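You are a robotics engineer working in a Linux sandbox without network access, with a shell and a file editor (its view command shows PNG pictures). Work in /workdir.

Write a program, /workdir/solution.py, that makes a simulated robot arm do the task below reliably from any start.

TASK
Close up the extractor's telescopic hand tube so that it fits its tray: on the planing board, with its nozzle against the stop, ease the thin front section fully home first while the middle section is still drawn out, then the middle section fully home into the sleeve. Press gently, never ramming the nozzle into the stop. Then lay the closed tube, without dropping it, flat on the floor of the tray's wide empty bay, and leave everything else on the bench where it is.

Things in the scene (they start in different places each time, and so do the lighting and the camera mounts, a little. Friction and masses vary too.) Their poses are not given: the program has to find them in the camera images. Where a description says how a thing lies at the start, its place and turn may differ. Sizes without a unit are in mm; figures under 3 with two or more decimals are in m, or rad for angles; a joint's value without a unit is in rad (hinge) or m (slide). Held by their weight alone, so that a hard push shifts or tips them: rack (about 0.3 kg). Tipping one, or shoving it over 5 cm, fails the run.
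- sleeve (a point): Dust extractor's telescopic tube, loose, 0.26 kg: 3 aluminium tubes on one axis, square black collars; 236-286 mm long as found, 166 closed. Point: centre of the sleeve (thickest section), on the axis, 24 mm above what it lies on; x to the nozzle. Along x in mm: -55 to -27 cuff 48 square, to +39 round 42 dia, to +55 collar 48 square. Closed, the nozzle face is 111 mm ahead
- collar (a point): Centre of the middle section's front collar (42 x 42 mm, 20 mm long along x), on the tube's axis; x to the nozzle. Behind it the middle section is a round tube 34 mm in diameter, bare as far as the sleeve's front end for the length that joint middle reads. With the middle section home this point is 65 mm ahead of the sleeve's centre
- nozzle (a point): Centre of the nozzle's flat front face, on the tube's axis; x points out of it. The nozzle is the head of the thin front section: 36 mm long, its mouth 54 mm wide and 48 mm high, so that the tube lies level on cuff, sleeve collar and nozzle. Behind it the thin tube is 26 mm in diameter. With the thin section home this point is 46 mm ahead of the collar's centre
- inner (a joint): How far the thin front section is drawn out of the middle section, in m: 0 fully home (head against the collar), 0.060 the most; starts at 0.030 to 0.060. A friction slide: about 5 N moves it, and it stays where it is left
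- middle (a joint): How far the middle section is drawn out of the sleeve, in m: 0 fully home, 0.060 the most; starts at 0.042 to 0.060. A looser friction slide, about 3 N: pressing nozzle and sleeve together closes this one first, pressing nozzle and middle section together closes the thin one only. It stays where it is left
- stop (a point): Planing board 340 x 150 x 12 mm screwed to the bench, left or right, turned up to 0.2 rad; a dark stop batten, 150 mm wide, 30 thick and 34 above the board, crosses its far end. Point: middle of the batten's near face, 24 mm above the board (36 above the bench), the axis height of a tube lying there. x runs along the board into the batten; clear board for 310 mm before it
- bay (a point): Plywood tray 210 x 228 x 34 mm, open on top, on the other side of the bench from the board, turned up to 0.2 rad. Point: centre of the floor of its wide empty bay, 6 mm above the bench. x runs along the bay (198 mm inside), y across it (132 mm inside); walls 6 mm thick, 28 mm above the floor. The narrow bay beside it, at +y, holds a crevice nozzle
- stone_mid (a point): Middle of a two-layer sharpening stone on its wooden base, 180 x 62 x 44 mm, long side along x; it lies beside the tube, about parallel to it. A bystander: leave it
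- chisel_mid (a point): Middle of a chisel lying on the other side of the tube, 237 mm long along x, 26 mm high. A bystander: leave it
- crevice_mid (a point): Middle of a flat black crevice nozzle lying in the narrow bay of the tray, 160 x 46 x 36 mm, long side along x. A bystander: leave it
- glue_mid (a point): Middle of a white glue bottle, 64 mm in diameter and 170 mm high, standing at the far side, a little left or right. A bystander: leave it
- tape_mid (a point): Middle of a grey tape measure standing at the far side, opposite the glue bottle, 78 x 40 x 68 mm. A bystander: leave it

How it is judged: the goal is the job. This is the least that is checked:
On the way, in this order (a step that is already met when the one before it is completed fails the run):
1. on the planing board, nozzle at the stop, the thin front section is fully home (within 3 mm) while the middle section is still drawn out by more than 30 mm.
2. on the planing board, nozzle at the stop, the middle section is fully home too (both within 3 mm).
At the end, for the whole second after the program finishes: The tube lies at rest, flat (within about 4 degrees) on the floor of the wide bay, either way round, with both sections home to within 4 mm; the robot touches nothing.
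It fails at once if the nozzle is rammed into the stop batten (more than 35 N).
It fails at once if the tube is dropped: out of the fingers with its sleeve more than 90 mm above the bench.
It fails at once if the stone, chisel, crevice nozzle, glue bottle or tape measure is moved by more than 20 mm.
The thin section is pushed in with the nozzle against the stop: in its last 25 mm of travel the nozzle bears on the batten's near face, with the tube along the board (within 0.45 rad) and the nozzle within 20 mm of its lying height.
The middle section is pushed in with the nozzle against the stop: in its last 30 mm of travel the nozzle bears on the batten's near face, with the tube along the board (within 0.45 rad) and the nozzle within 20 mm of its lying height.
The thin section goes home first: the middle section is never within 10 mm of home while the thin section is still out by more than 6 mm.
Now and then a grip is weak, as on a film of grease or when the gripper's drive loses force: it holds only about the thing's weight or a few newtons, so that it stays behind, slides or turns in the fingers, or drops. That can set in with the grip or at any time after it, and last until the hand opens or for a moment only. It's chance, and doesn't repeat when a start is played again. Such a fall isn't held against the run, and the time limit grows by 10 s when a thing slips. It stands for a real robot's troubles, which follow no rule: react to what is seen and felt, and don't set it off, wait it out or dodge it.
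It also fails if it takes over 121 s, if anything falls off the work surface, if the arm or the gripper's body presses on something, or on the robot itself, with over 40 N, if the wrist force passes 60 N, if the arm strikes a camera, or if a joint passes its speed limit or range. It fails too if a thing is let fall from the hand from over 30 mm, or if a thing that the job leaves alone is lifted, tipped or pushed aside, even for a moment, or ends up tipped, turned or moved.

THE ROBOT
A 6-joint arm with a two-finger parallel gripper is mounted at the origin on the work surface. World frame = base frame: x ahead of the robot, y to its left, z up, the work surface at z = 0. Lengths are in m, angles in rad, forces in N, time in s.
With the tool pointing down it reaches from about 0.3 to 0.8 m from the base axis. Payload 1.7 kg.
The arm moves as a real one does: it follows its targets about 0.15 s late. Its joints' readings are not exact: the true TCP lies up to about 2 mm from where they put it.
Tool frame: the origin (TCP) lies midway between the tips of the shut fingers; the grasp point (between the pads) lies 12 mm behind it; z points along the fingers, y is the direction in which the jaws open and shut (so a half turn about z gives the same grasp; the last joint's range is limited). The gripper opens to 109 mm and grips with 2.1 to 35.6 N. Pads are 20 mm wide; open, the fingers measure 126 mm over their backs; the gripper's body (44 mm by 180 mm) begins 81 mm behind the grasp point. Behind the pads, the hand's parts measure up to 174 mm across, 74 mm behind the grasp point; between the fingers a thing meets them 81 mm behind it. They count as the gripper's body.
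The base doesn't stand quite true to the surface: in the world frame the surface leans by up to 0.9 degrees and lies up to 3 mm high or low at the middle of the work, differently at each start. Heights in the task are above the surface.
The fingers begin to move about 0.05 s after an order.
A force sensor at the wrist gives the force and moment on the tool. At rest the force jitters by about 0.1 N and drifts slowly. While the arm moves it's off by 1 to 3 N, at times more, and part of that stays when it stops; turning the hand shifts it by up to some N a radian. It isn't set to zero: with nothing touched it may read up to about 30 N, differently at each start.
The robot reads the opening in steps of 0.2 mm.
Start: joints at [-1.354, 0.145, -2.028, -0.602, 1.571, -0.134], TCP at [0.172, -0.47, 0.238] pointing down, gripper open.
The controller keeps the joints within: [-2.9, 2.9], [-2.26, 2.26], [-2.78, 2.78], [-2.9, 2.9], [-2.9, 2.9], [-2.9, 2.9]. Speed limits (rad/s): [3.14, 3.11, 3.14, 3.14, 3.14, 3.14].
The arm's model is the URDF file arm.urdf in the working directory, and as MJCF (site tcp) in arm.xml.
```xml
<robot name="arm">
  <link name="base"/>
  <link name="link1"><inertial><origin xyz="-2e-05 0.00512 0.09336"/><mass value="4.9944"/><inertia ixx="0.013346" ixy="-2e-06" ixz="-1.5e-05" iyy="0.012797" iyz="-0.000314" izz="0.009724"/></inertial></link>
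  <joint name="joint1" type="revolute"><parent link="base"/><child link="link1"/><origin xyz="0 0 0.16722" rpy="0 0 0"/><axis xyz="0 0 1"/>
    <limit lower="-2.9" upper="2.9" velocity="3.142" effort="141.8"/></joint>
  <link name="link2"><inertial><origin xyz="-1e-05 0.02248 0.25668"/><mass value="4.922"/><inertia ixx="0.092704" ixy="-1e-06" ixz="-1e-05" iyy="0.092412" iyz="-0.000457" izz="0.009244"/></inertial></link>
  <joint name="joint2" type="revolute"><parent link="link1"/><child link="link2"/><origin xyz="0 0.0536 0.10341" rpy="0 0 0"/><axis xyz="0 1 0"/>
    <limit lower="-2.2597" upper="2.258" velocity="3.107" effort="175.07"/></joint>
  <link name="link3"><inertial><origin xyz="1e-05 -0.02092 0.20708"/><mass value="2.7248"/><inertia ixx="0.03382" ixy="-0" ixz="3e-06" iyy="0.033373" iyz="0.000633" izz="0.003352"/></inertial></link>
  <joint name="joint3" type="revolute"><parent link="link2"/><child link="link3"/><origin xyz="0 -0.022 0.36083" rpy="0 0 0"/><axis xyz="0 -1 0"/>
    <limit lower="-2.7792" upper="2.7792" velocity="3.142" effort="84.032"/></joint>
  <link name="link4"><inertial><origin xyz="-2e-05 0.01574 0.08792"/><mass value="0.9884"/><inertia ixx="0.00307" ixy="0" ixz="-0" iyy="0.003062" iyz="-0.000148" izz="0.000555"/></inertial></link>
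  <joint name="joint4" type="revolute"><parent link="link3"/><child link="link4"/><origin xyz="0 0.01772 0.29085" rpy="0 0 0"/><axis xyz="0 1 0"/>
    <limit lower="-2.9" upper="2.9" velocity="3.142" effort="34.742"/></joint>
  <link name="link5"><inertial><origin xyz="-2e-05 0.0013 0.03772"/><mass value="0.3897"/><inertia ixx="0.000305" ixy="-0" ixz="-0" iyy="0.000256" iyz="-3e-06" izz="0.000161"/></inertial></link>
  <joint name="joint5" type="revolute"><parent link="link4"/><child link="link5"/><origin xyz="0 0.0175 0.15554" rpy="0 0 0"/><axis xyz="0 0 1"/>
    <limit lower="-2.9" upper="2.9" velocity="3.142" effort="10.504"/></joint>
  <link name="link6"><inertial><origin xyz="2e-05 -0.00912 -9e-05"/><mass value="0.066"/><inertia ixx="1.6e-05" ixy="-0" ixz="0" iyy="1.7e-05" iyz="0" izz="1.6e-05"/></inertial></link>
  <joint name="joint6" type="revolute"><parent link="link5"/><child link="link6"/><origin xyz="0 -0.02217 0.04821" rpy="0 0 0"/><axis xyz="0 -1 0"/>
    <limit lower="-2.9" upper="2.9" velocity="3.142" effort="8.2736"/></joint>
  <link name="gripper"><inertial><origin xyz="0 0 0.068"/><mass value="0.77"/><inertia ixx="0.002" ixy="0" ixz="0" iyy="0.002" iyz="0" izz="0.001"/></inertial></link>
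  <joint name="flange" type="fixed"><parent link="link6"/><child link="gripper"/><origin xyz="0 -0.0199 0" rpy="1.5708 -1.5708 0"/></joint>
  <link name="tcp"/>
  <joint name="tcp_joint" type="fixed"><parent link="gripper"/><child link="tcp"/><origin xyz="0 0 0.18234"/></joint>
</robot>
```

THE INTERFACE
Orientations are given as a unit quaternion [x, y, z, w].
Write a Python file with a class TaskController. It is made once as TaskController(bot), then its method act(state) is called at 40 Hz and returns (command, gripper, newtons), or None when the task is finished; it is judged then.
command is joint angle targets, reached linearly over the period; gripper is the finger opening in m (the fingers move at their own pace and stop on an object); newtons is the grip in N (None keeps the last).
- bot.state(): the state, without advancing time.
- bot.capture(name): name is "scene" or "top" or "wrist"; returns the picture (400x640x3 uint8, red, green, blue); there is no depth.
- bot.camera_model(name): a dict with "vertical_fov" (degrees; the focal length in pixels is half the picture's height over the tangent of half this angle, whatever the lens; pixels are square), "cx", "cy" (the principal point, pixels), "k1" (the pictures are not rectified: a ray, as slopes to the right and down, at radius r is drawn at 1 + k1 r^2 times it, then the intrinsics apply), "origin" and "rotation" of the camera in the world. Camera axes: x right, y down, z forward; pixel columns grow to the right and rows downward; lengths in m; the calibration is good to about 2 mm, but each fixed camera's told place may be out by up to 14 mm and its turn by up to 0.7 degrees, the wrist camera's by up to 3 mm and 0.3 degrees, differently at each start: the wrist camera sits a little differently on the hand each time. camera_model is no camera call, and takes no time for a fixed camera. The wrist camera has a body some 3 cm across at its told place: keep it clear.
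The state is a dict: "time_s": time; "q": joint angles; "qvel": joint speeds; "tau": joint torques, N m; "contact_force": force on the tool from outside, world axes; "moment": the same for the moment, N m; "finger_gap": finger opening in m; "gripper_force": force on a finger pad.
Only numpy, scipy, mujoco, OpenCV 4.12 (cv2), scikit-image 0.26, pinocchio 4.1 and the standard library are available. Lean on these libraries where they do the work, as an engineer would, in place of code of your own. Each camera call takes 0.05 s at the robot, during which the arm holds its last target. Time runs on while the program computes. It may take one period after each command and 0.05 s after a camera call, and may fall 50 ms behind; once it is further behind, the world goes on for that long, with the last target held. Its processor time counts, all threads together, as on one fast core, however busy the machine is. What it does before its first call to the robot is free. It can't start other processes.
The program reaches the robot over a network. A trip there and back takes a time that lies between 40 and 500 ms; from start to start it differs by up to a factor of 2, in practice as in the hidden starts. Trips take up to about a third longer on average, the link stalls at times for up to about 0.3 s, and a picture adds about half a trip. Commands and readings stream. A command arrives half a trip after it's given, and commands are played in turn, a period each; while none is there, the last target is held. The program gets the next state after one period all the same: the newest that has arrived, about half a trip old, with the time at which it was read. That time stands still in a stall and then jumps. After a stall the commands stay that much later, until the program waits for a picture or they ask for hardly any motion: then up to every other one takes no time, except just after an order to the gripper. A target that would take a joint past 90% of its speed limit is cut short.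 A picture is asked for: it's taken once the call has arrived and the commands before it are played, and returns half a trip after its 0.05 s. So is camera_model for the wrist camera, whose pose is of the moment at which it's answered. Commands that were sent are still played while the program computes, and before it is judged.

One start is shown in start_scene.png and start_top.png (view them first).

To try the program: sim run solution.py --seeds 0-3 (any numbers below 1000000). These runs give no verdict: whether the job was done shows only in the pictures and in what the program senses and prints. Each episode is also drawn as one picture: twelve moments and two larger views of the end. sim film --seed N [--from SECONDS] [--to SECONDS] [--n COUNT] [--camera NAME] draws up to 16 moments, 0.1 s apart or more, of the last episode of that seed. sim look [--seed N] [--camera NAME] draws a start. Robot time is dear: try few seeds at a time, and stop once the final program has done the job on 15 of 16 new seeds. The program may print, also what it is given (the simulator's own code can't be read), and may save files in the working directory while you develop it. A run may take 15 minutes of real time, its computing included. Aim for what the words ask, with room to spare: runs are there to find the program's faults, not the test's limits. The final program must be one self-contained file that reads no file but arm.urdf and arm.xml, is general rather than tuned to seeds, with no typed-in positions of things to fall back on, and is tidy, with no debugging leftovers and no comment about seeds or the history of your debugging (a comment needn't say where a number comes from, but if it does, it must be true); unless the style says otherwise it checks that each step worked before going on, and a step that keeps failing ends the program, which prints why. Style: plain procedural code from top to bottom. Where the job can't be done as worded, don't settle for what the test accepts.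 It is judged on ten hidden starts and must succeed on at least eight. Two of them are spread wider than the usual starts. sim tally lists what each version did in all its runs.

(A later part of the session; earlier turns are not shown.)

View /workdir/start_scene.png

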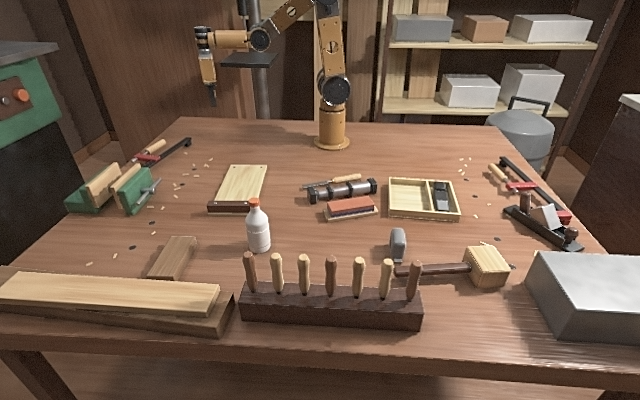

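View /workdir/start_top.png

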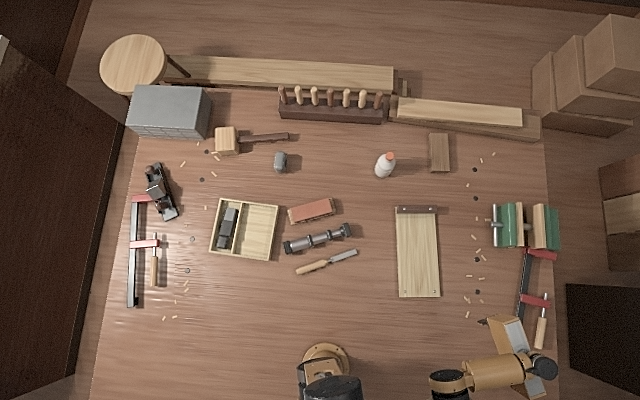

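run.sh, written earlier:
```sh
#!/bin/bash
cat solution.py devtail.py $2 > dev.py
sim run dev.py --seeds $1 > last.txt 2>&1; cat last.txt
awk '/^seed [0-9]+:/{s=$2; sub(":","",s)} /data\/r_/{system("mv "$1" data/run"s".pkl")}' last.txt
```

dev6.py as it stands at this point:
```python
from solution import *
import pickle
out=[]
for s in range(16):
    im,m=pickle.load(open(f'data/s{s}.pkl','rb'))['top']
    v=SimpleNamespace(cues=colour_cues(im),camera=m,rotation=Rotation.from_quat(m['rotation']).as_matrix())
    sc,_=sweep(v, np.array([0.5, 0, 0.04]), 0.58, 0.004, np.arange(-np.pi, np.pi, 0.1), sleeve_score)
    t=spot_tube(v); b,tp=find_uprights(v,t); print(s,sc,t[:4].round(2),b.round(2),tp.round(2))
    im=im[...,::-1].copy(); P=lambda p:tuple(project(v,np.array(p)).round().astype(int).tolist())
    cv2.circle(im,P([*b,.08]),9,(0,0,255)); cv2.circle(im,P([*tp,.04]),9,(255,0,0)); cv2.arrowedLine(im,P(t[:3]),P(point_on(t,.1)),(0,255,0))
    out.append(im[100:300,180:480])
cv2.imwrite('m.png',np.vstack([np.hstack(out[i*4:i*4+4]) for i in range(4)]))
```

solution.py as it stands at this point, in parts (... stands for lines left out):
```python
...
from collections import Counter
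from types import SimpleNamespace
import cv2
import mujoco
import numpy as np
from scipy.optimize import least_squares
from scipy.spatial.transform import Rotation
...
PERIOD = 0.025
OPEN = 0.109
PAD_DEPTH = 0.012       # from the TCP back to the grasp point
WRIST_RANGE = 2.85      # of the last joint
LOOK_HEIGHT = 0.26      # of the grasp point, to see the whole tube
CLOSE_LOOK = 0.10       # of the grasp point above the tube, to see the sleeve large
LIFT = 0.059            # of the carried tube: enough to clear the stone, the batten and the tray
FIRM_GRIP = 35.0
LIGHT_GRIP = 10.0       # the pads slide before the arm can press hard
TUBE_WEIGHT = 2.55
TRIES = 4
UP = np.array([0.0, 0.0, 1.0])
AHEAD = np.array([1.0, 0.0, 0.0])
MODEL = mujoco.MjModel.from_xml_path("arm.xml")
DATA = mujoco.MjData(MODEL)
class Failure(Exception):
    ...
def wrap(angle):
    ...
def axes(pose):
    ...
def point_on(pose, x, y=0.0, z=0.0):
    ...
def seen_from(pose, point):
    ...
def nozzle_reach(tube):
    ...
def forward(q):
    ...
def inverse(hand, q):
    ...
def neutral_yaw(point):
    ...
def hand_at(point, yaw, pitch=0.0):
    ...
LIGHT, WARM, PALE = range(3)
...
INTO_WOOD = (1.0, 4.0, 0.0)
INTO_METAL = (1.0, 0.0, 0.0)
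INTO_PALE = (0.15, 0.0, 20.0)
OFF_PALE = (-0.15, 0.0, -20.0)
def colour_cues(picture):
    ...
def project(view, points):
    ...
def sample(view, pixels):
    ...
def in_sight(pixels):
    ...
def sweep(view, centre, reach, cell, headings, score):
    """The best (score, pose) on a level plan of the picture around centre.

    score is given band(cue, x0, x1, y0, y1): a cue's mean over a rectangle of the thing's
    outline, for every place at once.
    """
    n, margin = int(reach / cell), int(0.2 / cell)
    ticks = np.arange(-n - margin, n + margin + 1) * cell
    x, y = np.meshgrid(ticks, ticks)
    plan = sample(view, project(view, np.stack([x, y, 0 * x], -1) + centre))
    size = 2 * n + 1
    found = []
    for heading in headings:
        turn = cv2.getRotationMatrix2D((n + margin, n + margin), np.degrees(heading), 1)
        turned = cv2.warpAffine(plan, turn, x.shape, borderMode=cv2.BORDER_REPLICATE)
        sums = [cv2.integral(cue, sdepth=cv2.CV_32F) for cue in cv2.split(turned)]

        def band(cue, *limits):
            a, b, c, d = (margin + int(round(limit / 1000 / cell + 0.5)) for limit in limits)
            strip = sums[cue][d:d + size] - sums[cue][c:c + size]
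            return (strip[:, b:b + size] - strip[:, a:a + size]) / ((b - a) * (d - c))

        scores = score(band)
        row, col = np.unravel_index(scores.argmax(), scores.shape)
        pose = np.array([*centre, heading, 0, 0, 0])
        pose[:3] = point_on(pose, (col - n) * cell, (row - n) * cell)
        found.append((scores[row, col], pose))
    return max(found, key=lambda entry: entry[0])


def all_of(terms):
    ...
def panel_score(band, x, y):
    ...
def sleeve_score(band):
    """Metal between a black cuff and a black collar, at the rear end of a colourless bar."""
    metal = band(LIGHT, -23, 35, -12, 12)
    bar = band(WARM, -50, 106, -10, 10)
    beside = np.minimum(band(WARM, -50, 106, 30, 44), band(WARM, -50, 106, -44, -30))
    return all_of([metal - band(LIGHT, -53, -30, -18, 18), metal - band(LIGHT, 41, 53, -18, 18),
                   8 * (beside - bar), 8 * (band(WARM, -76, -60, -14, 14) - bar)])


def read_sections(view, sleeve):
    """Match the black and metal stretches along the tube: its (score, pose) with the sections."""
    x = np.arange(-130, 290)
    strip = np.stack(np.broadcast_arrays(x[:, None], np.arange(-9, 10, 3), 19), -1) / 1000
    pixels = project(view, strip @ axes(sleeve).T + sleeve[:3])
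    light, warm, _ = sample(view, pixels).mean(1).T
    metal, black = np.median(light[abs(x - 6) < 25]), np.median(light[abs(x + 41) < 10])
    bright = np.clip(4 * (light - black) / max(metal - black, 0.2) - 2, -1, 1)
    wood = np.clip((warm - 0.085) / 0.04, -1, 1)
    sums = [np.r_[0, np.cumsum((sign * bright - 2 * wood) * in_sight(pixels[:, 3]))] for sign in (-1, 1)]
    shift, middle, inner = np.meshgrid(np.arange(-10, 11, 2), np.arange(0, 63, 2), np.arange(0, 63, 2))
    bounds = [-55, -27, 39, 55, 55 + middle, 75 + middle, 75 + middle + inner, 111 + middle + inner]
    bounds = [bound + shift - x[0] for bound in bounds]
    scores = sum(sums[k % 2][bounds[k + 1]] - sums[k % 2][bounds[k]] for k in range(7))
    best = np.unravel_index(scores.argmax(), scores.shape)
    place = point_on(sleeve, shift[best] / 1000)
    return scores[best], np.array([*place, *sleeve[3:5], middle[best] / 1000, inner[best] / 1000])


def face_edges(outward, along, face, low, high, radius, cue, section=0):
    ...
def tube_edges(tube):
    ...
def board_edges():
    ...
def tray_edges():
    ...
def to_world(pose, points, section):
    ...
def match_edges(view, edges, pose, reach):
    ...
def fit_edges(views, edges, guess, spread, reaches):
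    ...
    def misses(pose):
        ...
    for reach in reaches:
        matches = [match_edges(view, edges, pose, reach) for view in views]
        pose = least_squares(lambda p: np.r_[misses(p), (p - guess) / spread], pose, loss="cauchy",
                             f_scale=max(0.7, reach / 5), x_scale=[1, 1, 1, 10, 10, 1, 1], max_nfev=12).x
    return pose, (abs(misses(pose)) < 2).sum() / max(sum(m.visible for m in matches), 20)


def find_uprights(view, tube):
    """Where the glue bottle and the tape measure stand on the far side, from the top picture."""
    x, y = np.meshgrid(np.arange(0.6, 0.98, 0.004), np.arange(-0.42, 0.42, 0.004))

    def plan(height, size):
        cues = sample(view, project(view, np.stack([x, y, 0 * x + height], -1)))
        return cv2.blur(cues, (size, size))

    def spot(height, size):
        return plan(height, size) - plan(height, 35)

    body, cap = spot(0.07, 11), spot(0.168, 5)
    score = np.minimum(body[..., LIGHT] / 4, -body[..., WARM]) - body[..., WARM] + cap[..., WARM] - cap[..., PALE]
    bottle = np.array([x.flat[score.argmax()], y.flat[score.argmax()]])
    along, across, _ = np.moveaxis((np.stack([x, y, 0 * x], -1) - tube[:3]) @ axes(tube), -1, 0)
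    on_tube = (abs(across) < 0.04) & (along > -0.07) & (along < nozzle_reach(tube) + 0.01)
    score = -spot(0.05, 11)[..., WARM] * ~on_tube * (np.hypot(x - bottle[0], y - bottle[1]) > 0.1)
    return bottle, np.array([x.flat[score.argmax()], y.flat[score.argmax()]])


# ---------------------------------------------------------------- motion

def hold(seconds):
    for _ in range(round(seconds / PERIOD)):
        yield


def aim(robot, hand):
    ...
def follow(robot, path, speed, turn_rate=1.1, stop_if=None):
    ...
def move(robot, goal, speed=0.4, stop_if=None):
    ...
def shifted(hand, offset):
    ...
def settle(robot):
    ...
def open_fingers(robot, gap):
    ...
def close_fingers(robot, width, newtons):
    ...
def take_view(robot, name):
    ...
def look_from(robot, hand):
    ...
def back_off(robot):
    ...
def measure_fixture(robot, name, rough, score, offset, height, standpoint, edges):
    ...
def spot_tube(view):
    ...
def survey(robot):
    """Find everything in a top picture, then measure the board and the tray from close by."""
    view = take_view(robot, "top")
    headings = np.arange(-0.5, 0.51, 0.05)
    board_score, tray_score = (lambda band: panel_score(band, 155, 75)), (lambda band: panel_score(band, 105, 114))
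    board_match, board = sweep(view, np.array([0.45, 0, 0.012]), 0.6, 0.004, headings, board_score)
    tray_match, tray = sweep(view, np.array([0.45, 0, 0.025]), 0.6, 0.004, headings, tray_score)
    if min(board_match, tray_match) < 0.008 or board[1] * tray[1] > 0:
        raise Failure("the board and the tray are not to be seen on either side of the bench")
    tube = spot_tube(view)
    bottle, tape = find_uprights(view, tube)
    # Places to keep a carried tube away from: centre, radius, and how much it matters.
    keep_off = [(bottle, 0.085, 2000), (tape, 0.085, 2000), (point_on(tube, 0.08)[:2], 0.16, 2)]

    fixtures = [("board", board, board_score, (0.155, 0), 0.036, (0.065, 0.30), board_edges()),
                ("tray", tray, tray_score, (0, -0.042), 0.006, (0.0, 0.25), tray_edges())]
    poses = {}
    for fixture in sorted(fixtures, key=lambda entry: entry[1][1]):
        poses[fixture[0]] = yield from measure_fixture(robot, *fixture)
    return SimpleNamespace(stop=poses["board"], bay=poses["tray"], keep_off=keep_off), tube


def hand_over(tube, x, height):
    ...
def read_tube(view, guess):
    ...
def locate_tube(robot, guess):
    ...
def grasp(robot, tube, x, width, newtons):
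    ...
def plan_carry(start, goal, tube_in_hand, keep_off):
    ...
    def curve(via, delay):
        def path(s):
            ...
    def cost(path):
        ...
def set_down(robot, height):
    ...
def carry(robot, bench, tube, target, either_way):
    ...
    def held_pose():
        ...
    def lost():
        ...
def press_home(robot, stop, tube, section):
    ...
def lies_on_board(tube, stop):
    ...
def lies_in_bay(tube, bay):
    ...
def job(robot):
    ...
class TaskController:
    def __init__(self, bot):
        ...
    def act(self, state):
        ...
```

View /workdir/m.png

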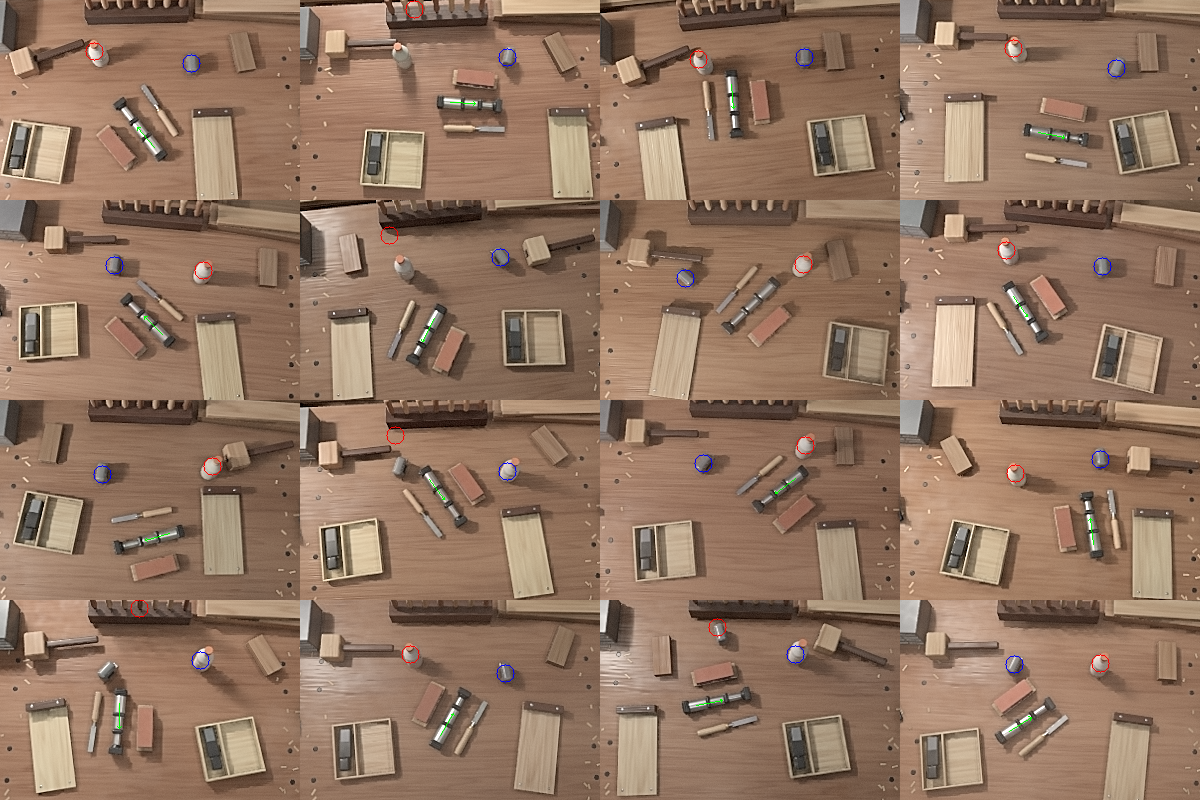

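```bash
cd /workdir; python3 - <<'E'
s=open('solution.py').read()
a=s.index('def find_uprights'); b=s.index('# ---------------------------------------------------------------- motion')
s=s[:a]+'''def find_uprights(view, tube):
    """Where the glue bottle and the tape measure stand: the two colourless spots on the far side."""
    x, y = np.meshgrid(np.arange(0.56, 1.0, 0.004), np.arange(-0.46, 0.46, 0.004))
    places = np.stack([x, y, 0 * x + 0.055], -1)
    warm = sample(view, project(view, places))[..., WARM]
    spots = cv2.morphologyEx(cv2.blur(warm, (3, 3)), cv2.MORPH_CLOSE, cv2.getStructuringElement(cv2.MORPH_ELLIPSE, (7, 7)))
    score = cv2.blur(cv2.morphologyEx(spots, cv2.MORPH_BLACKHAT, np.ones((29, 29))), (9, 9))
    along, across, _ = np.moveaxis((places - tube[:3]) @ axes(tube), -1, 0)
    score[(abs(across) < 0.045) & (along > -0.075) & (along < nozzle_reach(tube) + 0.02)] = 0
    score[(x < 0.64) | (x > 0.92) | (abs(y) > 0.36)] = 0
    return [places[..., :2].reshape(-1, 2)[(score * (side * y > 0)).argmax()] for side in (-1, 1)]


'''+s[b:]
s=s.replace('''    bottle, tape = find_uprights(view, tube)
''','').replace("keep_off = [(bottle, 0.085, 2000), (tape, 0.085, 2000), (point_on(tube, 0.08)[:2], 0.16, 2)]","keep_off = [(place, 0.085, 2000) for place in find_uprights(view, tube)] + [(point_on(tube, 0.08)[:2], 0.16, 2)]")
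s=s.replace('''    size = 2 * n + 1
''','''    size = 2 * n + 1
    places = (x + 1j * y)[margin:-margin, margin:-margin]
''').replace('''        scores = score(band)
''','''        world = complex(*centre[:2]) + places * np.exp(1j * heading)
        in_reach = (abs(world) < 0.85) & (abs(world.imag) < 0.58) & (world.real > 0.15)
        scores = np.where(in_reach, score(band), -np.inf)
''')
open('solution.py','w').write(s)
s=open('dev6.py').read()
s=s.replace("    im=im[...,::-1]","""    c=v.cues.copy(); P=project(v,np.array([point_on(t,x,y,.01) for x,y in ((-.07,-.04),(.24,-.04),(.24,.04),(-.07,.04))])).astype('i4')
    cv2.fillConvexPoly(v.cues,P,np.median(c[150:300,200:450],(0,1)).tolist()); print('     next',sweep(v, np.array([0.5, 0, 0.04]), 0.58, 0.004, np.arange(-np.pi, np.pi, 0.1), sleeve_score))
    im=im[...,::-1]""").replace("out=[]","out=[];np.set_printoptions(precision=2,suppress=True)")
open('dev6.py','w').write(s)
E
python3 dev6.py
```

View /workdir/m.png

```text
0 2.062633 [ 0.44 -0.01  0.02  0.66] [ 0.76 -0.16] [0.8  0.21]
     next (np.float32(1.0365486), array([ 0.81,  0.23,  0.04, -2.04,  0.  ,  0.  ,  0.  ]))
1 1.7966981 [ 0.6   0.03  0.02 -1.64] [ 0.77 -0.21] [0.79 0.21]
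     next (np.float32(0.66365385), array([ 0.49, -0.12,  0.04, -1.24,  0.  ,  0.  ,  0.  ]))
2 2.2385526 [ 0.7   0.08  0.02 -3.14] [ 0.78 -0.23] [0.79 0.18]
     next (np.float32(1.0912399), array([ 0.8 ,  0.2 ,  0.04, -2.24,  0.  ,  0.  ,  0.  ]))
3 1.3318199 [ 0.47  0.07  0.02 -1.74] [ 0.73 -0.24] [0.78 0.17]
     next (np.float32(0.80430967), array([0.79, 0.17, 0.04, 0.86, 0.  , 0.  , 0.  ]))
4 1.7732878 [ 0.48 -0.03  0.02  0.86] [ 0.73 -0.16] [0.74 0.18]
     next (np.float32(0.85769635), array([ 0.74, -0.16,  0.04,  0.16,  0.  ,  0.  ,  0.  ]))
5 1.9060973 [0.54 0.07 0.02 2.56] [ 0.75 -0.21] [0.74 0.16]
     next (np.float32(0.7001909), array([ 0.48, -0.22,  0.04, -3.14,  0.  ,  0.  ,  0.  ]))
6 1.3269868 [ 0.66 -0.06  0.02  2.36] [ 0.75 -0.2 ] [0.7  0.26]
     next (np.float32(0.8951669), array([ 0.76, -0.2 ,  0.04,  1.76,  0.  ,  0.  ,  0.  ]))
7 1.8695914 [ 0.61  0.17  0.02 -2.44] [ 0.76 -0.16] [0.78 0.22]
     next (np.float32(0.8738937), array([0.79, 0.23, 0.04, 0.96, 0.  , 0.  , 0.  ]))
8 1.5281737 [ 0.49 -0.09  0.02  1.86] [ 0.74 -0.24] [0.71 0.18]
     next (np.float32(0.96065485), array([ 0.75, -0.25,  0.04,  1.76,  0.  ,  0.  ,  0.  ]))
9 1.6778915 [ 0.72  0.09  0.02 -2.54] [ 0.74 -0.22] [0.78 0.21]
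     next (np.float32(0.8884057), array([0.49, 0.48, 0.04, 0.46, 0.  , 0.  , 0.  ]))
10 1.4130957 [ 0.68 -0.17  0.02  2.26] [ 0.81 -0.21] [0.74 0.18]
     next (np.float32(0.9037961), array([ 0.81, -0.21,  0.04,  0.06,  0.  ,  0.  ,  0.  ]))
11 1.9076984 [ 0.44 -0.15  0.02  0.16] [ 0.78 -0.16] [0.68 0.17]
     next (np.float32(0.7218174), array([0.69, 0.18, 0.04, 0.96, 0.  , 0.  , 0.  ]))
12 1.9007592 [ 0.6   0.13  0.02 -3.14] [ 0.78 -0.19] [0.72 0.18]
     next (np.float32(0.9469719), array([ 0.78, -0.19,  0.04,  0.06,  0.  ,  0.  ,  0.  ]))
13 1.7294949 [ 0.48  0.06  0.02 -0.54] [ 0.72 -0.2 ] [0.79 0.18]
     next (np.float32(0.81121933), array([0.48, 0.44, 0.04, 3.06, 0.  , 0.  , 0.  ]))
14 1.7017186 [ 0.57  0.23  0.02 -1.34] [ 0.79 -0.16] [0.86 0.14]
     next (np.float32(0.8825011), array([ 0.79, -0.16,  0.04,  0.16,  0.  ,  0.  ,  0.  ]))
15 1.5105052 [ 0.47  0.19  0.02 -0.94] [ 0.74 -0.15] [0.74 0.18]
     next (np.float32(0.7267875), array([ 0.75, -0.15,  0.04,  0.26,  0.  ,  0.  ,  0.  ]))
```

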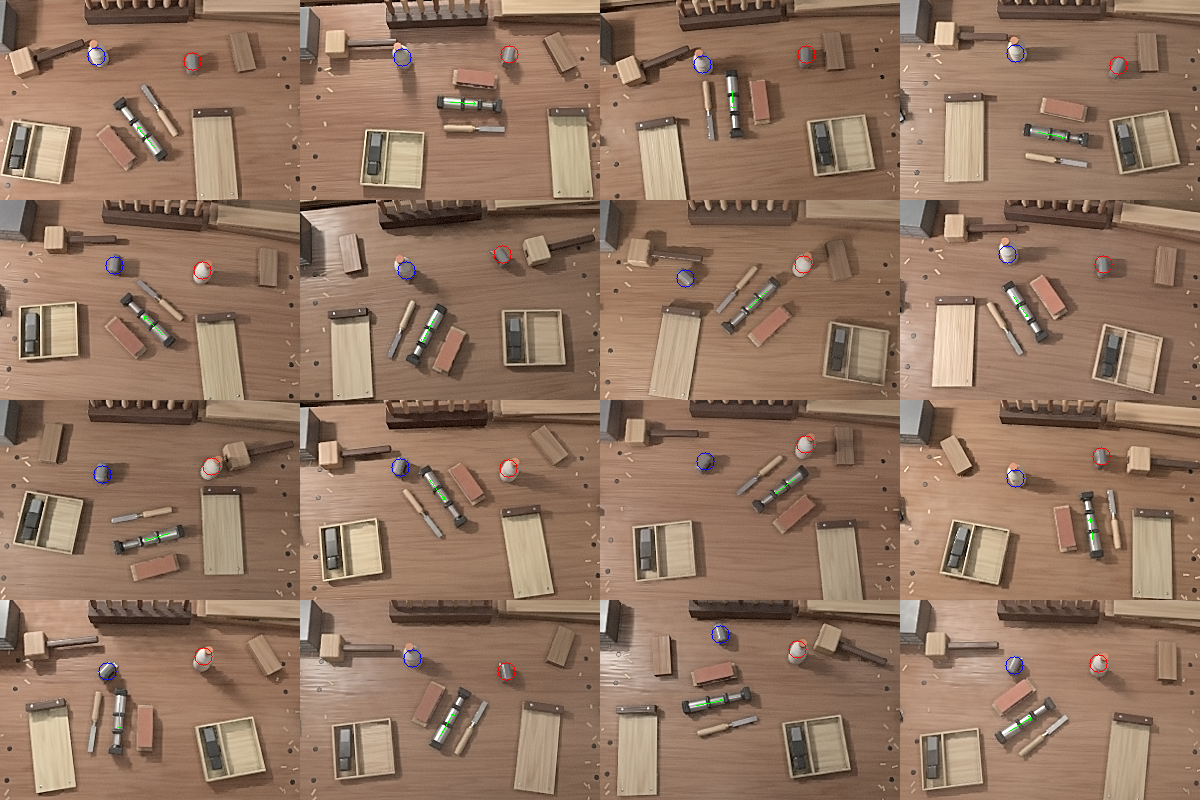

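```bash
cd /workdir; python3 - <<'E'
s=open('solution.py').read()
a=s.index('    metal = band(LIGHT, -23'); b=s.index('def read_sections')
s=s[:a]+'''    metal = band(LIGHT, -23, 35, -12, 12)
    cuff, collar = band(LIGHT, -53, -30, -18, 18), band(LIGHT, 41, 53, -18, 18)
    lighter_side = np.maximum(band(LIGHT, -50, 50, 32, 56), band(LIGHT, -50, 50, -56, -32))
    bar = np.maximum(band(WARM, -50, 40, -10, 10), band(WARM, 55, 106, -10, 10))
    beside = np.minimum(band(WARM, -50, 106, 30, 44), band(WARM, -50, 106, -44, -30))
    return all_of([metal - cuff, metal - collar, 2 * lighter_side - cuff - collar,
                   8 * (beside - bar), 8 * (band(WARM, -76, -60, -14, 14) - bar)])


'''+s[b:]
open('solution.py','w').write(s)
E
python3 dev6.py | cut -c1-70 | paste - -; ./run.sh 2
```

```text
0 2.0223856 [ 0.44 -0.01  0.02  0.66] [ 0.76 -0.16] [0.8  0.21]	     next (np.float32(0.6620125), array([ 0.47,  0.52,  0.04, -3.14,  
1 1.7983932 [ 0.6   0.03  0.02 -1.64] [ 0.77 -0.21] [0.79 0.21]	     next (np.float32(0.5881179), array([ 0.38,  0.32,  0.04, -0.14,  
2 2.2674546 [ 0.7   0.08  0.02 -3.14] [ 0.78 -0.23] [0.79 0.18]	     next (np.float32(0.7755556), array([ 0.81,  0.22,  0.04, -2.14,  
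3 1.3966768 [ 0.47  0.07  0.02 -1.74] [ 0.73 -0.24] [0.78 0.17]	     next (np.float32(0.6958529), array([ 0.47, -0.25,  0.04, -2.74,  
4 1.8089019 [ 0.48 -0.03  0.02  0.86] [ 0.73 -0.16] [0.74 0.18]	     next (np.float32(0.8099686), array([ 0.46,  0.49,  0.04, -2.84,  
5 1.9355252 [0.54 0.07 0.02 2.56] [ 0.75 -0.21] [0.74 0.16]	     next (np.float32(0.7573895), array([ 0.48, -0.22,  0.04, -3.14,  
6 1.3233148 [ 0.66 -0.06  0.02  2.36] [ 0.75 -0.2 ] [0.7  0.26]	     next (np.float32(0.69940007), array([ 0.5 , -0.35,  0.04,  2.86, 
7 1.9185185 [ 0.61  0.17  0.02 -2.44] [ 0.76 -0.16] [0.78 0.22]	     next (np.float32(0.48706472), array([ 0.48, -0.22,  0.04, -3.04, 
8 1.5608307 [ 0.49 -0.09  0.02  1.86] [ 0.74 -0.24] [0.71 0.18]	     next (np.float32(0.94496274), array([ 0.58,  0.44,  0.04, -3.04, 
9 1.68957 [ 0.72  0.09  0.02 -2.54] [ 0.74 -0.22] [0.78 0.21]	     next (np.float32(0.7485201), array([ 0.5 ,  0.49,  0.04, -3.04,  
10 1.484634 [ 0.68 -0.17  0.02  2.26] [ 0.81 -0.21] [0.74 0.18]	     next (np.float32(0.64404666), array([ 0.42,  0.41,  0.04, -2.94, 
11 1.6038959 [ 0.44 -0.15  0.02  0.26] [ 0.78 -0.16] [0.68 0.17]	     next (np.float32(0.70900726), array([ 0.76, -0.33,  0.04, -1.24, 
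12 1.9020717 [ 0.6   0.13  0.02 -3.14] [ 0.78 -0.19] [0.72 0.18]	     next (np.float32(0.5933332), array([ 0.46, -0.21,  0.04, -2.84,  
13 1.694739 [ 0.48  0.06  0.02 -0.44] [ 0.72 -0.2 ] [0.79 0.18]	     next (np.float32(0.8343247), array([ 0.48,  0.44,  0.04, -3.14,  
14 1.760051 [ 0.57  0.23  0.02 -1.34] [ 0.79 -0.16] [0.86 0.14]	     next (np.float32(0.7004259), array([ 0.46, -0.16,  0.04, -3.14,  
15 1.5253799 [ 0.47  0.19  0.02 -0.94] [ 0.74 -0.15] [0.74 0.18]	     next (np.float32(0.4201574), array([ 0.27,  0.47,  0.04, -0.14,  
seed 2: ran (47.41 s, 1.04 s of it while the program computed)
  peaks (forces smoothed over 0.04 s; joint_speed as a share of its limit): {'wrist_N': 3.44, 'joint_speed': 0.65}
  printed:
      0.0-  2.1 measure_fixture [ 402.4 -367.2    2.1    7.4    0.     0.     0. ]   ['1.00 z2 p0 m0.0 i0.0']
      2.1-  4.8 measure_fixture [543.6 378.3  44.6  72.1   0.    0.    0. ]   ['1.00 z45 p-14 m0.0 i0.0']
      4.8-  8.9 locate_tube [  684.7    68.1    19.8 -3150.2    -0.     54.5    46.3]   ['0.99 z15 p14 m57.3 i49.6', '0.82 z20 p-8 m54.5 i46.3']
     18.1- 22.2 set_down   touch dz -6.7 
     23.4- 28.6 locate_tube [ 308.6  360.4   31.  6358.2    0.    56.4   50.2]   ['0.99 z31 p4 m56.0 i50.0', '0.97 z31 p12 m56.4 i50.2']
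     34.4- 38.6 set_down   touch dz -5.9 
    stopped: the tube cannot be measured with the wrist camera
    data/r_35959294.pkl
seed 2 drawn, picture: /workdir/pics/film_44_2.png
1 run
```

View /workdir/pics/film_44_2.png

```bash
cd /workdir; cat > show.py <<'E'
import pickle,sys,cv2,numpy as np
L=pickle.load(open(f'data/run{sys.argv[1]}.pkl','rb'))
a=int(sys.argv[2]) if len(sys.argv)>2 else 0
ims=[cv2.putText(v[2][...,::-1].copy(),'%d %.1f'%(k,v[1]),(5,20),0,.7,(0,255,0),2) for k,v in enumerate(L['views'])][a:a+12]
while len(ims)%3: ims.append(ims[0]*0)
cv2.imwrite('m.png',np.vstack([np.hstack(ims[i:i+3]) for i in range(0,len(ims),3)]))
E
cat > plot.py <<'E'
import pickle,sys,numpy as np
import matplotlib; matplotlib.use('Agg'); import matplotlib.pyplot as P
L=pickle.load(open(f'data/run{sys.argv[1]}.pkl','rb')); S=np.array(L['st']); t=S[:,0]
k=(t>=float(sys.argv[2]))&(t<=float(sys.argv[3])) if len(sys.argv)>2 else t>=0
f,a=P.subplots(5,1,figsize=(18,12),sharex=True)
a[0].plot(t[k],(S[:,1:4]-S[0,1:4])[k]);a[1].plot(t[k],(S[:,4:7]-S[0,4:7])[k]);a[2].plot(t[k],S[k,7]*1e3);a[2].plot(t[k],S[k,8]);a[2].plot(t[k],S[k,17],':')
a[3].plot(t[k],S[k,11]*1e3);a[3].plot(t[k],S[k,14]*1e3);a[4].plot(t[k],S[k,9:11]);a[4].plot(t[k],S[k,12:14],':')
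for x in a:x.grid()
P.tight_layout();P.savefig('p.png',dpi=90)
E
python3 show.py 2 1; python3 plot.py 2
```

View /workdir/m.png

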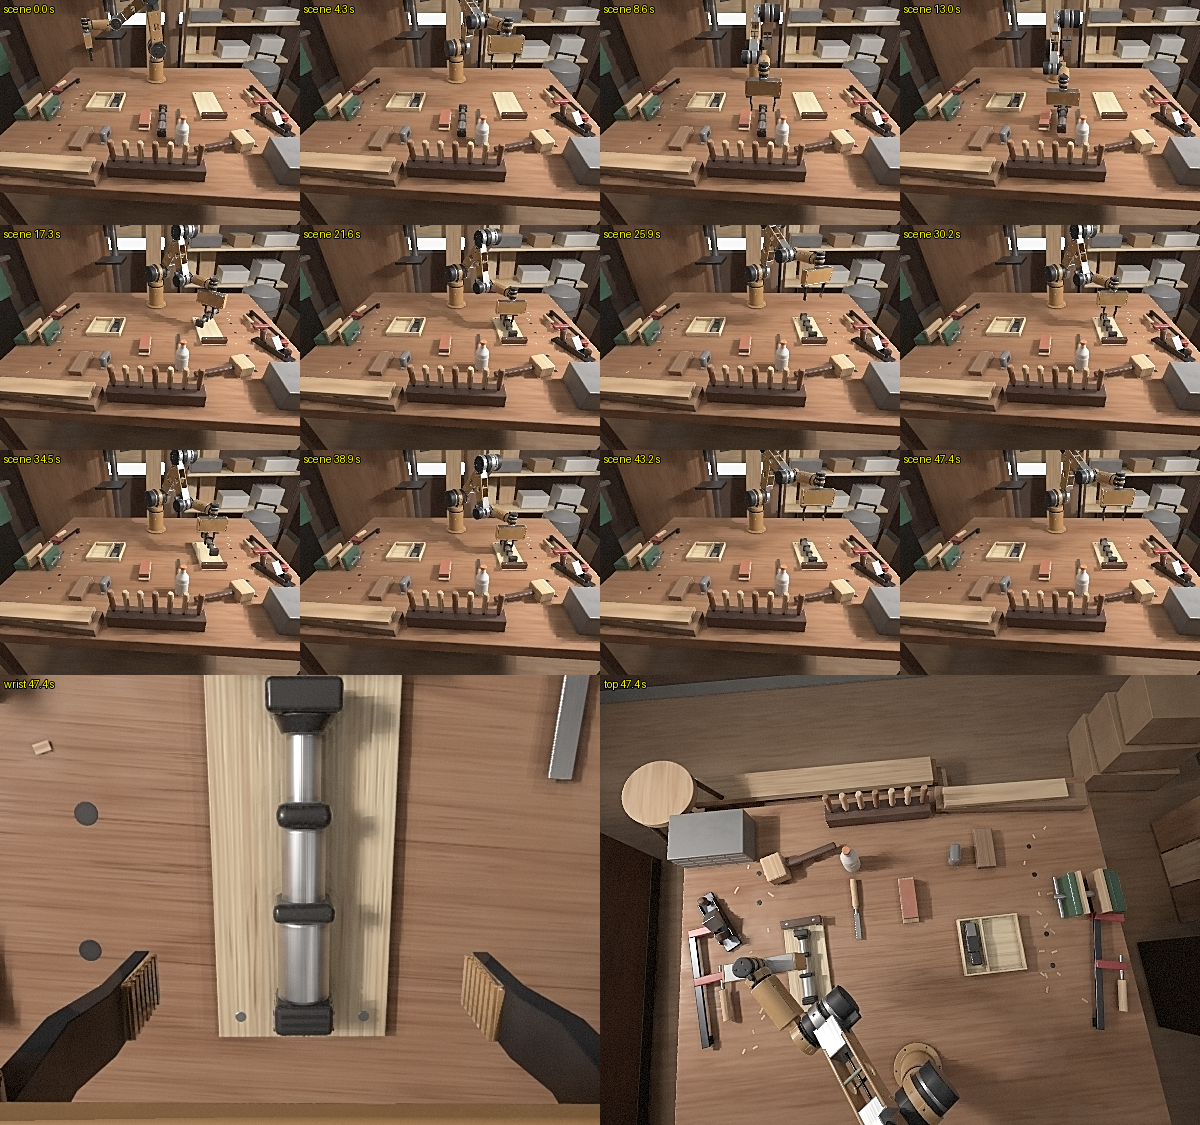

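```text
Traceback (most recent call last):
  File "/workdir/plot.py", line 2, in <module>
    import matplotlib; matplotlib.use('Agg'); import matplotlib.pyplot as P
    ^^^^^^^^^^^^^^^^^
ModuleNotFoundError: No module named 'matplotlib'
```

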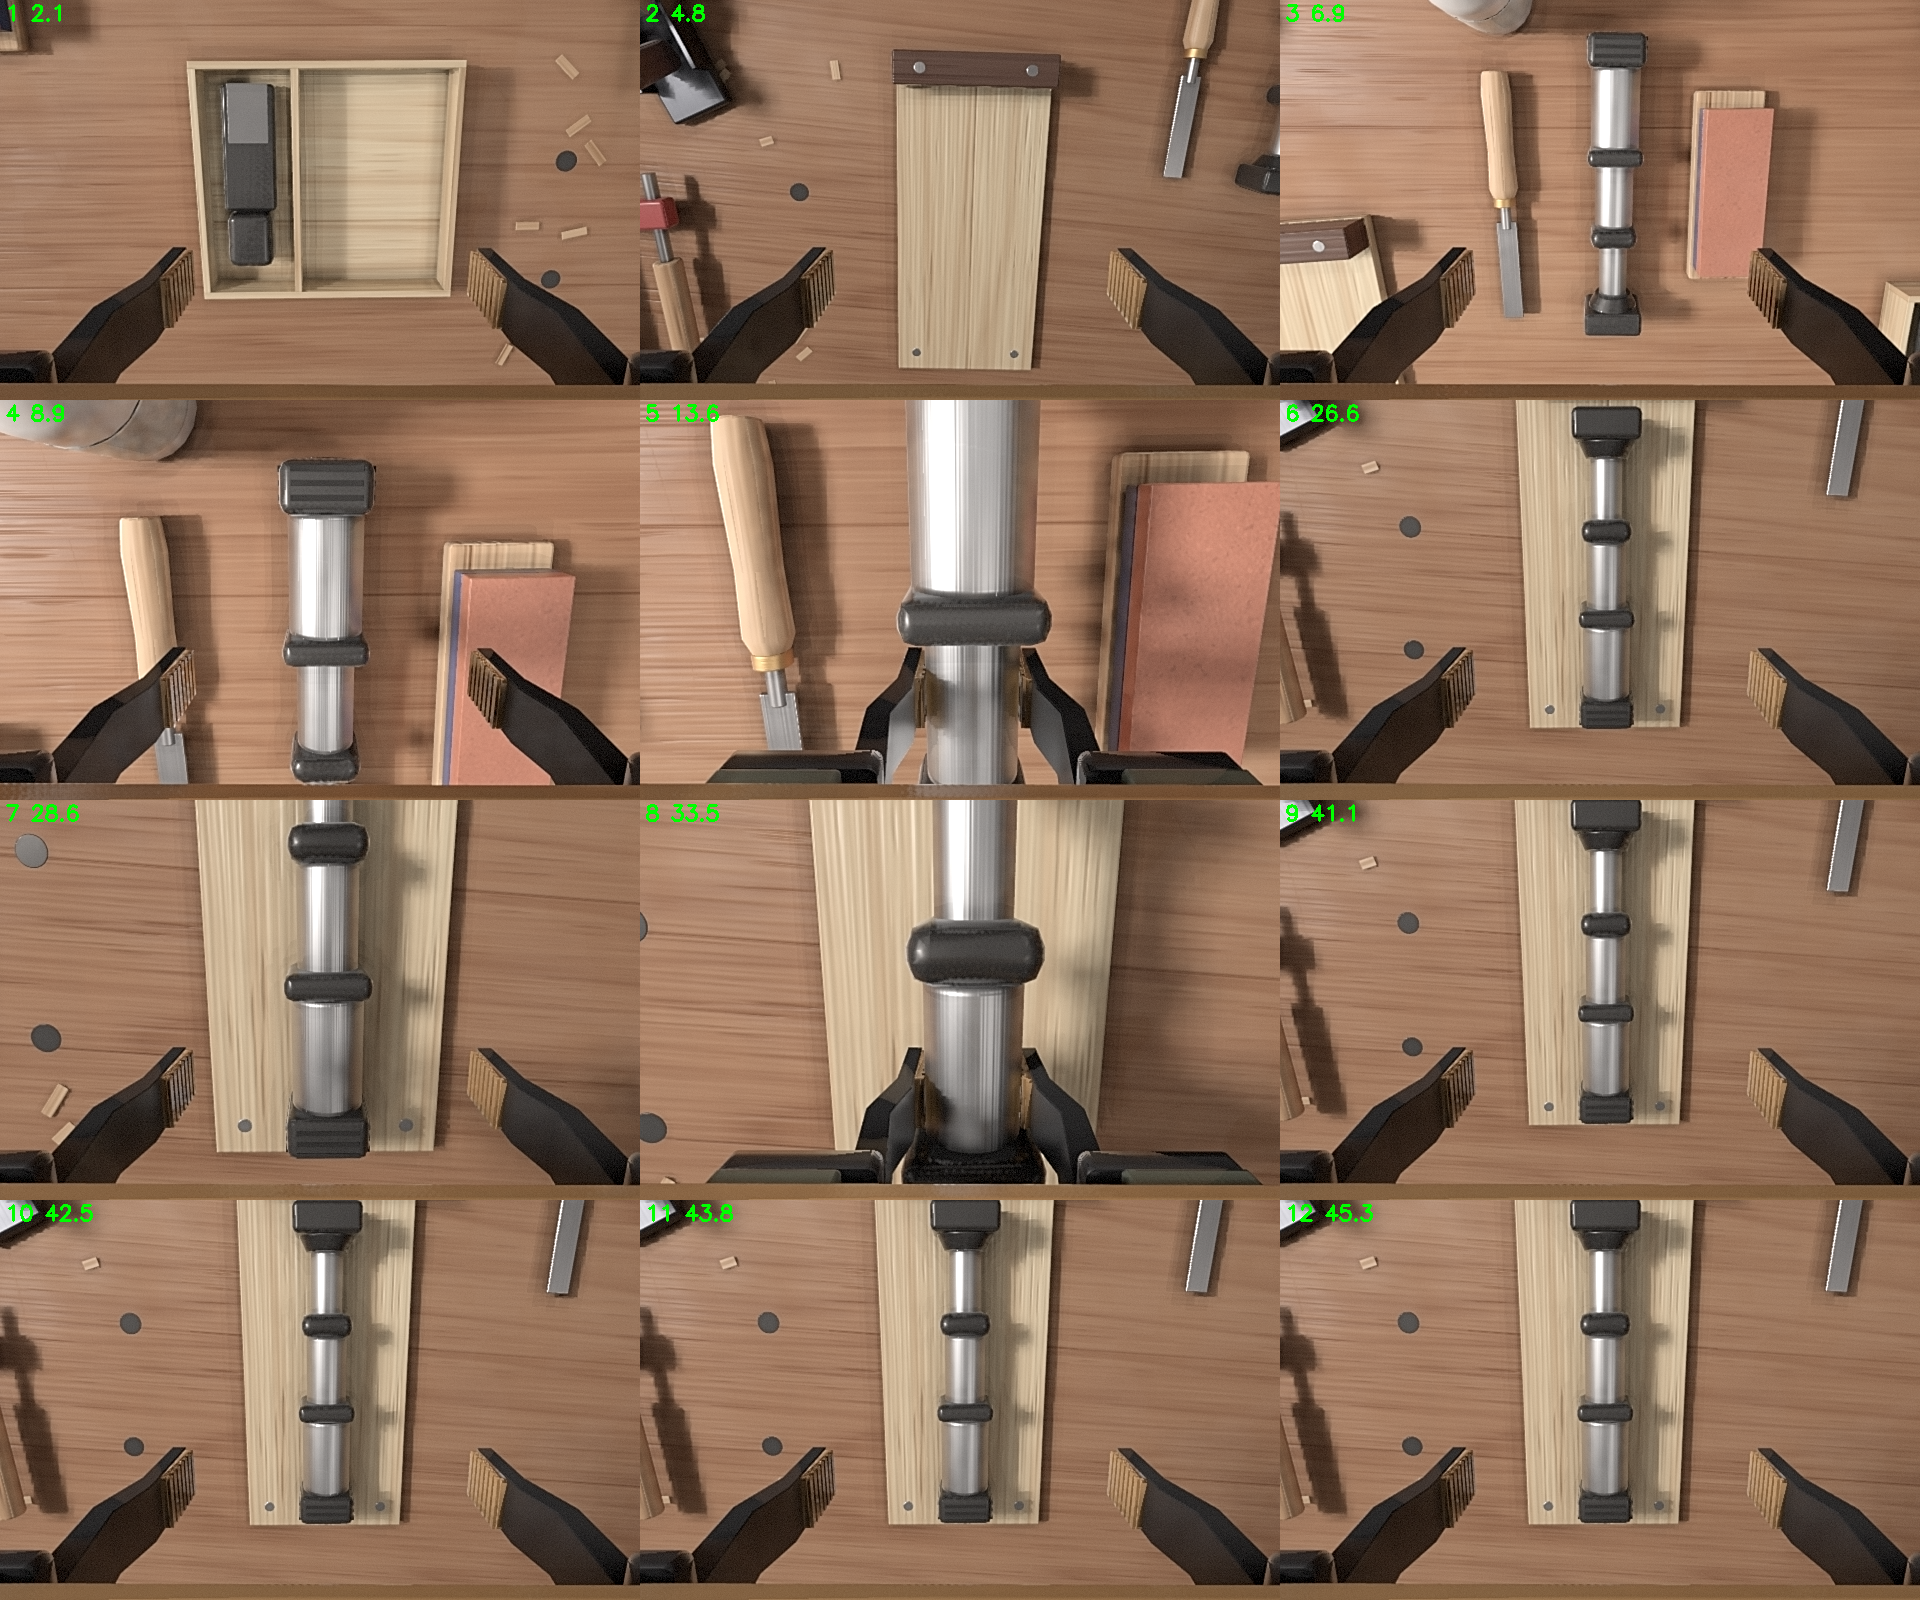

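```bash
cd /workdir; cat > dev7.py <<'E'
from solution import *
import solution as S, pickle
np.set_printoptions(precision=1,suppress=True,linewidth=170)
def V(im,m): return SimpleNamespace(cues=colour_cues(im),camera=m,rotation=Rotation.from_quat(m['rotation']).as_matrix())
L=pickle.load(open('data/run2.pkl','rb')); R=[V(v[2],v[3]) for v in L['views']]
W={s:pickle.load(open(f'data/w{s}.pkl','rb')) for s in (2,13)}; w=lambda s,k:V(*W[s][k][:2])
t2=np.array([.6847,.0686,.0231,-3.1467,0,.0555,.0475]); t13=np.array([.467,.051,.0251,-.508,0,.0593,.033]); tb=np.array([.3086,.3604,.0376,.075,0,.056,.05])
b2=np.array([.5438,.3788,.038,.073,0,0,0]); b13=np.array([.5618,-.3499,.0347,-.153,0,0,0]); y2=np.array([.4026,-.3677,.0001,0,0,0,0]); y13=np.array([.4255,.309,.0079,.11,0,0,0])
me=S.match_edges
for bias in (0,.3,.6,.9,1.2):
    def m2(view,edges,pose,reach):
        m=me(view,edges,pose,reach); m.hits=m.hits+bias*m.normal*(1 if pose[5] else -1); return m
    S.match_edges=m2; print('bias',bias)
    for name,t,vs in (('t2',t2,[[R[3]],[R[4]],[R[3],R[4]],[w(2,'tu0'),w(2,'tu1')]]),('tb',tb,[[R[6]],[R[7]],[R[6],R[7]]]),('t13',t13,[[w(13,'tu2')],[w(13,'tu0'),w(13,'tu1')]])):
        print('  ',name,*['dz %.1f m%.1f i%.1f p%.0f q%.2f |'%(*((p-t*[0,0,1,0,0,0,0])*1e3)[[2,5,6,4]],q) for p,q in (fit_edges(v,tube_edges(t),t,[0.05, 0.05, 0.02, 0.2, 0.003, 0.02, 0.02],(7,4,3)) for v in vs)])
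    print('  ',*['dz %.1f p%.0f |'%(*((p-t)*1e3)[[2,4]],) for t,(p,q) in ((t,fit_edges([v],E,t,[0.05, 0.05, 0.02, 0.2, 0.0005, 1,1],(7,4,3))) for t,v,E in ((b2,R[2],board_edges()),(b2,w(2,'b0'),board_edges()),(b13,w(13,'b0'),board_edges()),(y2,R[1],tray_edges()),(y13,w(13,'tr0'),tray_edges())))])
E
python3 dev7.py
```

```text
bias 0
   t2 dz -8.2 m56.9 i48.5 p0 q0.99 | dz -5.1 m57.7 i47.5 p0 q0.93 | dz -3.0 m54.7 i46.9 p-0 q0.82 | dz -4.6 m55.6 i47.6 p-0 q0.96 |
   tb dz -6.2 m56.0 i49.8 p0 q0.99 | dz -5.9 m56.2 i50.0 p1 q0.90 | dz -6.4 m56.3 i50.1 p7 q0.98 |
   t13 dz -5.5 m60.1 i34.2 p1 q0.97 | dz -3.2 m59.3 i33.1 p0 q0.91 |
   dz 3.1 p-0 | dz 5.6 p0 | dz 6.4 p0 | dz 2.0 p0 | dz 4.4 p0 |
bias 0.3
   t2 dz -6.8 m56.5 i48.5 p0 q0.99 | dz -5.5 m57.8 i47.5 p0 q0.91 | dz -2.6 m54.6 i47.1 p-0 q0.89 | dz -3.5 m55.3 i47.5 p-0 q0.98 |
   tb dz -4.4 m55.4 i49.5 p-0 q0.96 | dz -5.6 m56.4 i50.0 p1 q0.98 | dz -5.3 m55.9 i49.9 p1 q0.97 |
   t13 dz -4.2 m59.6 i34.3 p0 q0.94 | dz -2.0 m59.0 i33.0 p-0 q0.93 |
   dz 2.5 p-0 | dz 4.1 p-0 | dz 6.4 p0 | dz 1.1 p-0 | dz 3.5 p0 |
bias 0.6
   t2 dz -4.9 m55.9 i48.3 p-0 q0.97 | dz -5.3 m57.7 i47.5 p-0 q0.89 | dz -2.2 m54.6 i47.3 p-0 q0.91 | dz -2.3 m54.9 i47.6 p-0 q0.99 |
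   tb dz -2.1 m54.5 i49.2 p-0 q0.96 | dz -5.1 m56.5 i50.0 p0 q0.92 | dz -4.0 m55.4 i49.9 p0 q0.95 |
   t13 dz -1.0 m58.0 i34.1 p0 q0.90 | dz -0.5 m58.7 i32.7 p0 q0.96 |
   dz 1.8 p-0 | dz 2.5 p-0 | dz 6.3 p0 | dz 0.2 p-0 | dz 2.5 p0 |
bias 0.9
   t2 dz -2.5 m55.0 i47.9 p-0 q0.94 | dz -4.8 m57.3 i47.5 p-0 q0.89 | dz -1.3 m54.3 i47.3 p-0 q0.91 | dz -1.0 m54.6 i47.6 p-0 q0.95 |
   tb dz 0.1 m53.4 i49.1 p-1 q0.94 | dz -4.5 m56.3 i50.0 p-0 q0.92 | dz -2.9 m54.8 i50.0 p-0 q0.92 |
   t13 dz 1.4 m56.8 i34.0 p0 q0.87 | dz 0.8 m58.7 i32.3 p0 q0.88 |
   dz 1.1 p0 | dz 1.9 p0 | dz -3.1 p35 | dz -0.7 p-0 | dz 1.5 p0 |
bias 1.2
   t2 dz -0.1 m54.2 i47.6 p-0 q0.90 | dz -2.3 m55.4 i47.5 p-0 q0.87 | dz -1.4 m54.4 i47.2 p-1 q0.86 | dz 0.2 m54.3 i47.6 p-0 q0.90 |
   tb dz 2.1 m52.4 i46.9 p-1 q0.90 | dz -2.3 m54.7 i50.0 p0 q0.86 | dz -1.8 m54.3 i47.6 p-1 q0.90 |
   t13 dz 3.5 m55.8 i33.9 p0 q0.82 | dz 2.1 m58.5 i32.0 p1 q0.85 |
   dz 0.4 p0 | dz 1.4 p0 | dz 6.3 p0 | dz -1.6 p-0 | dz 0.6 p0 |
```

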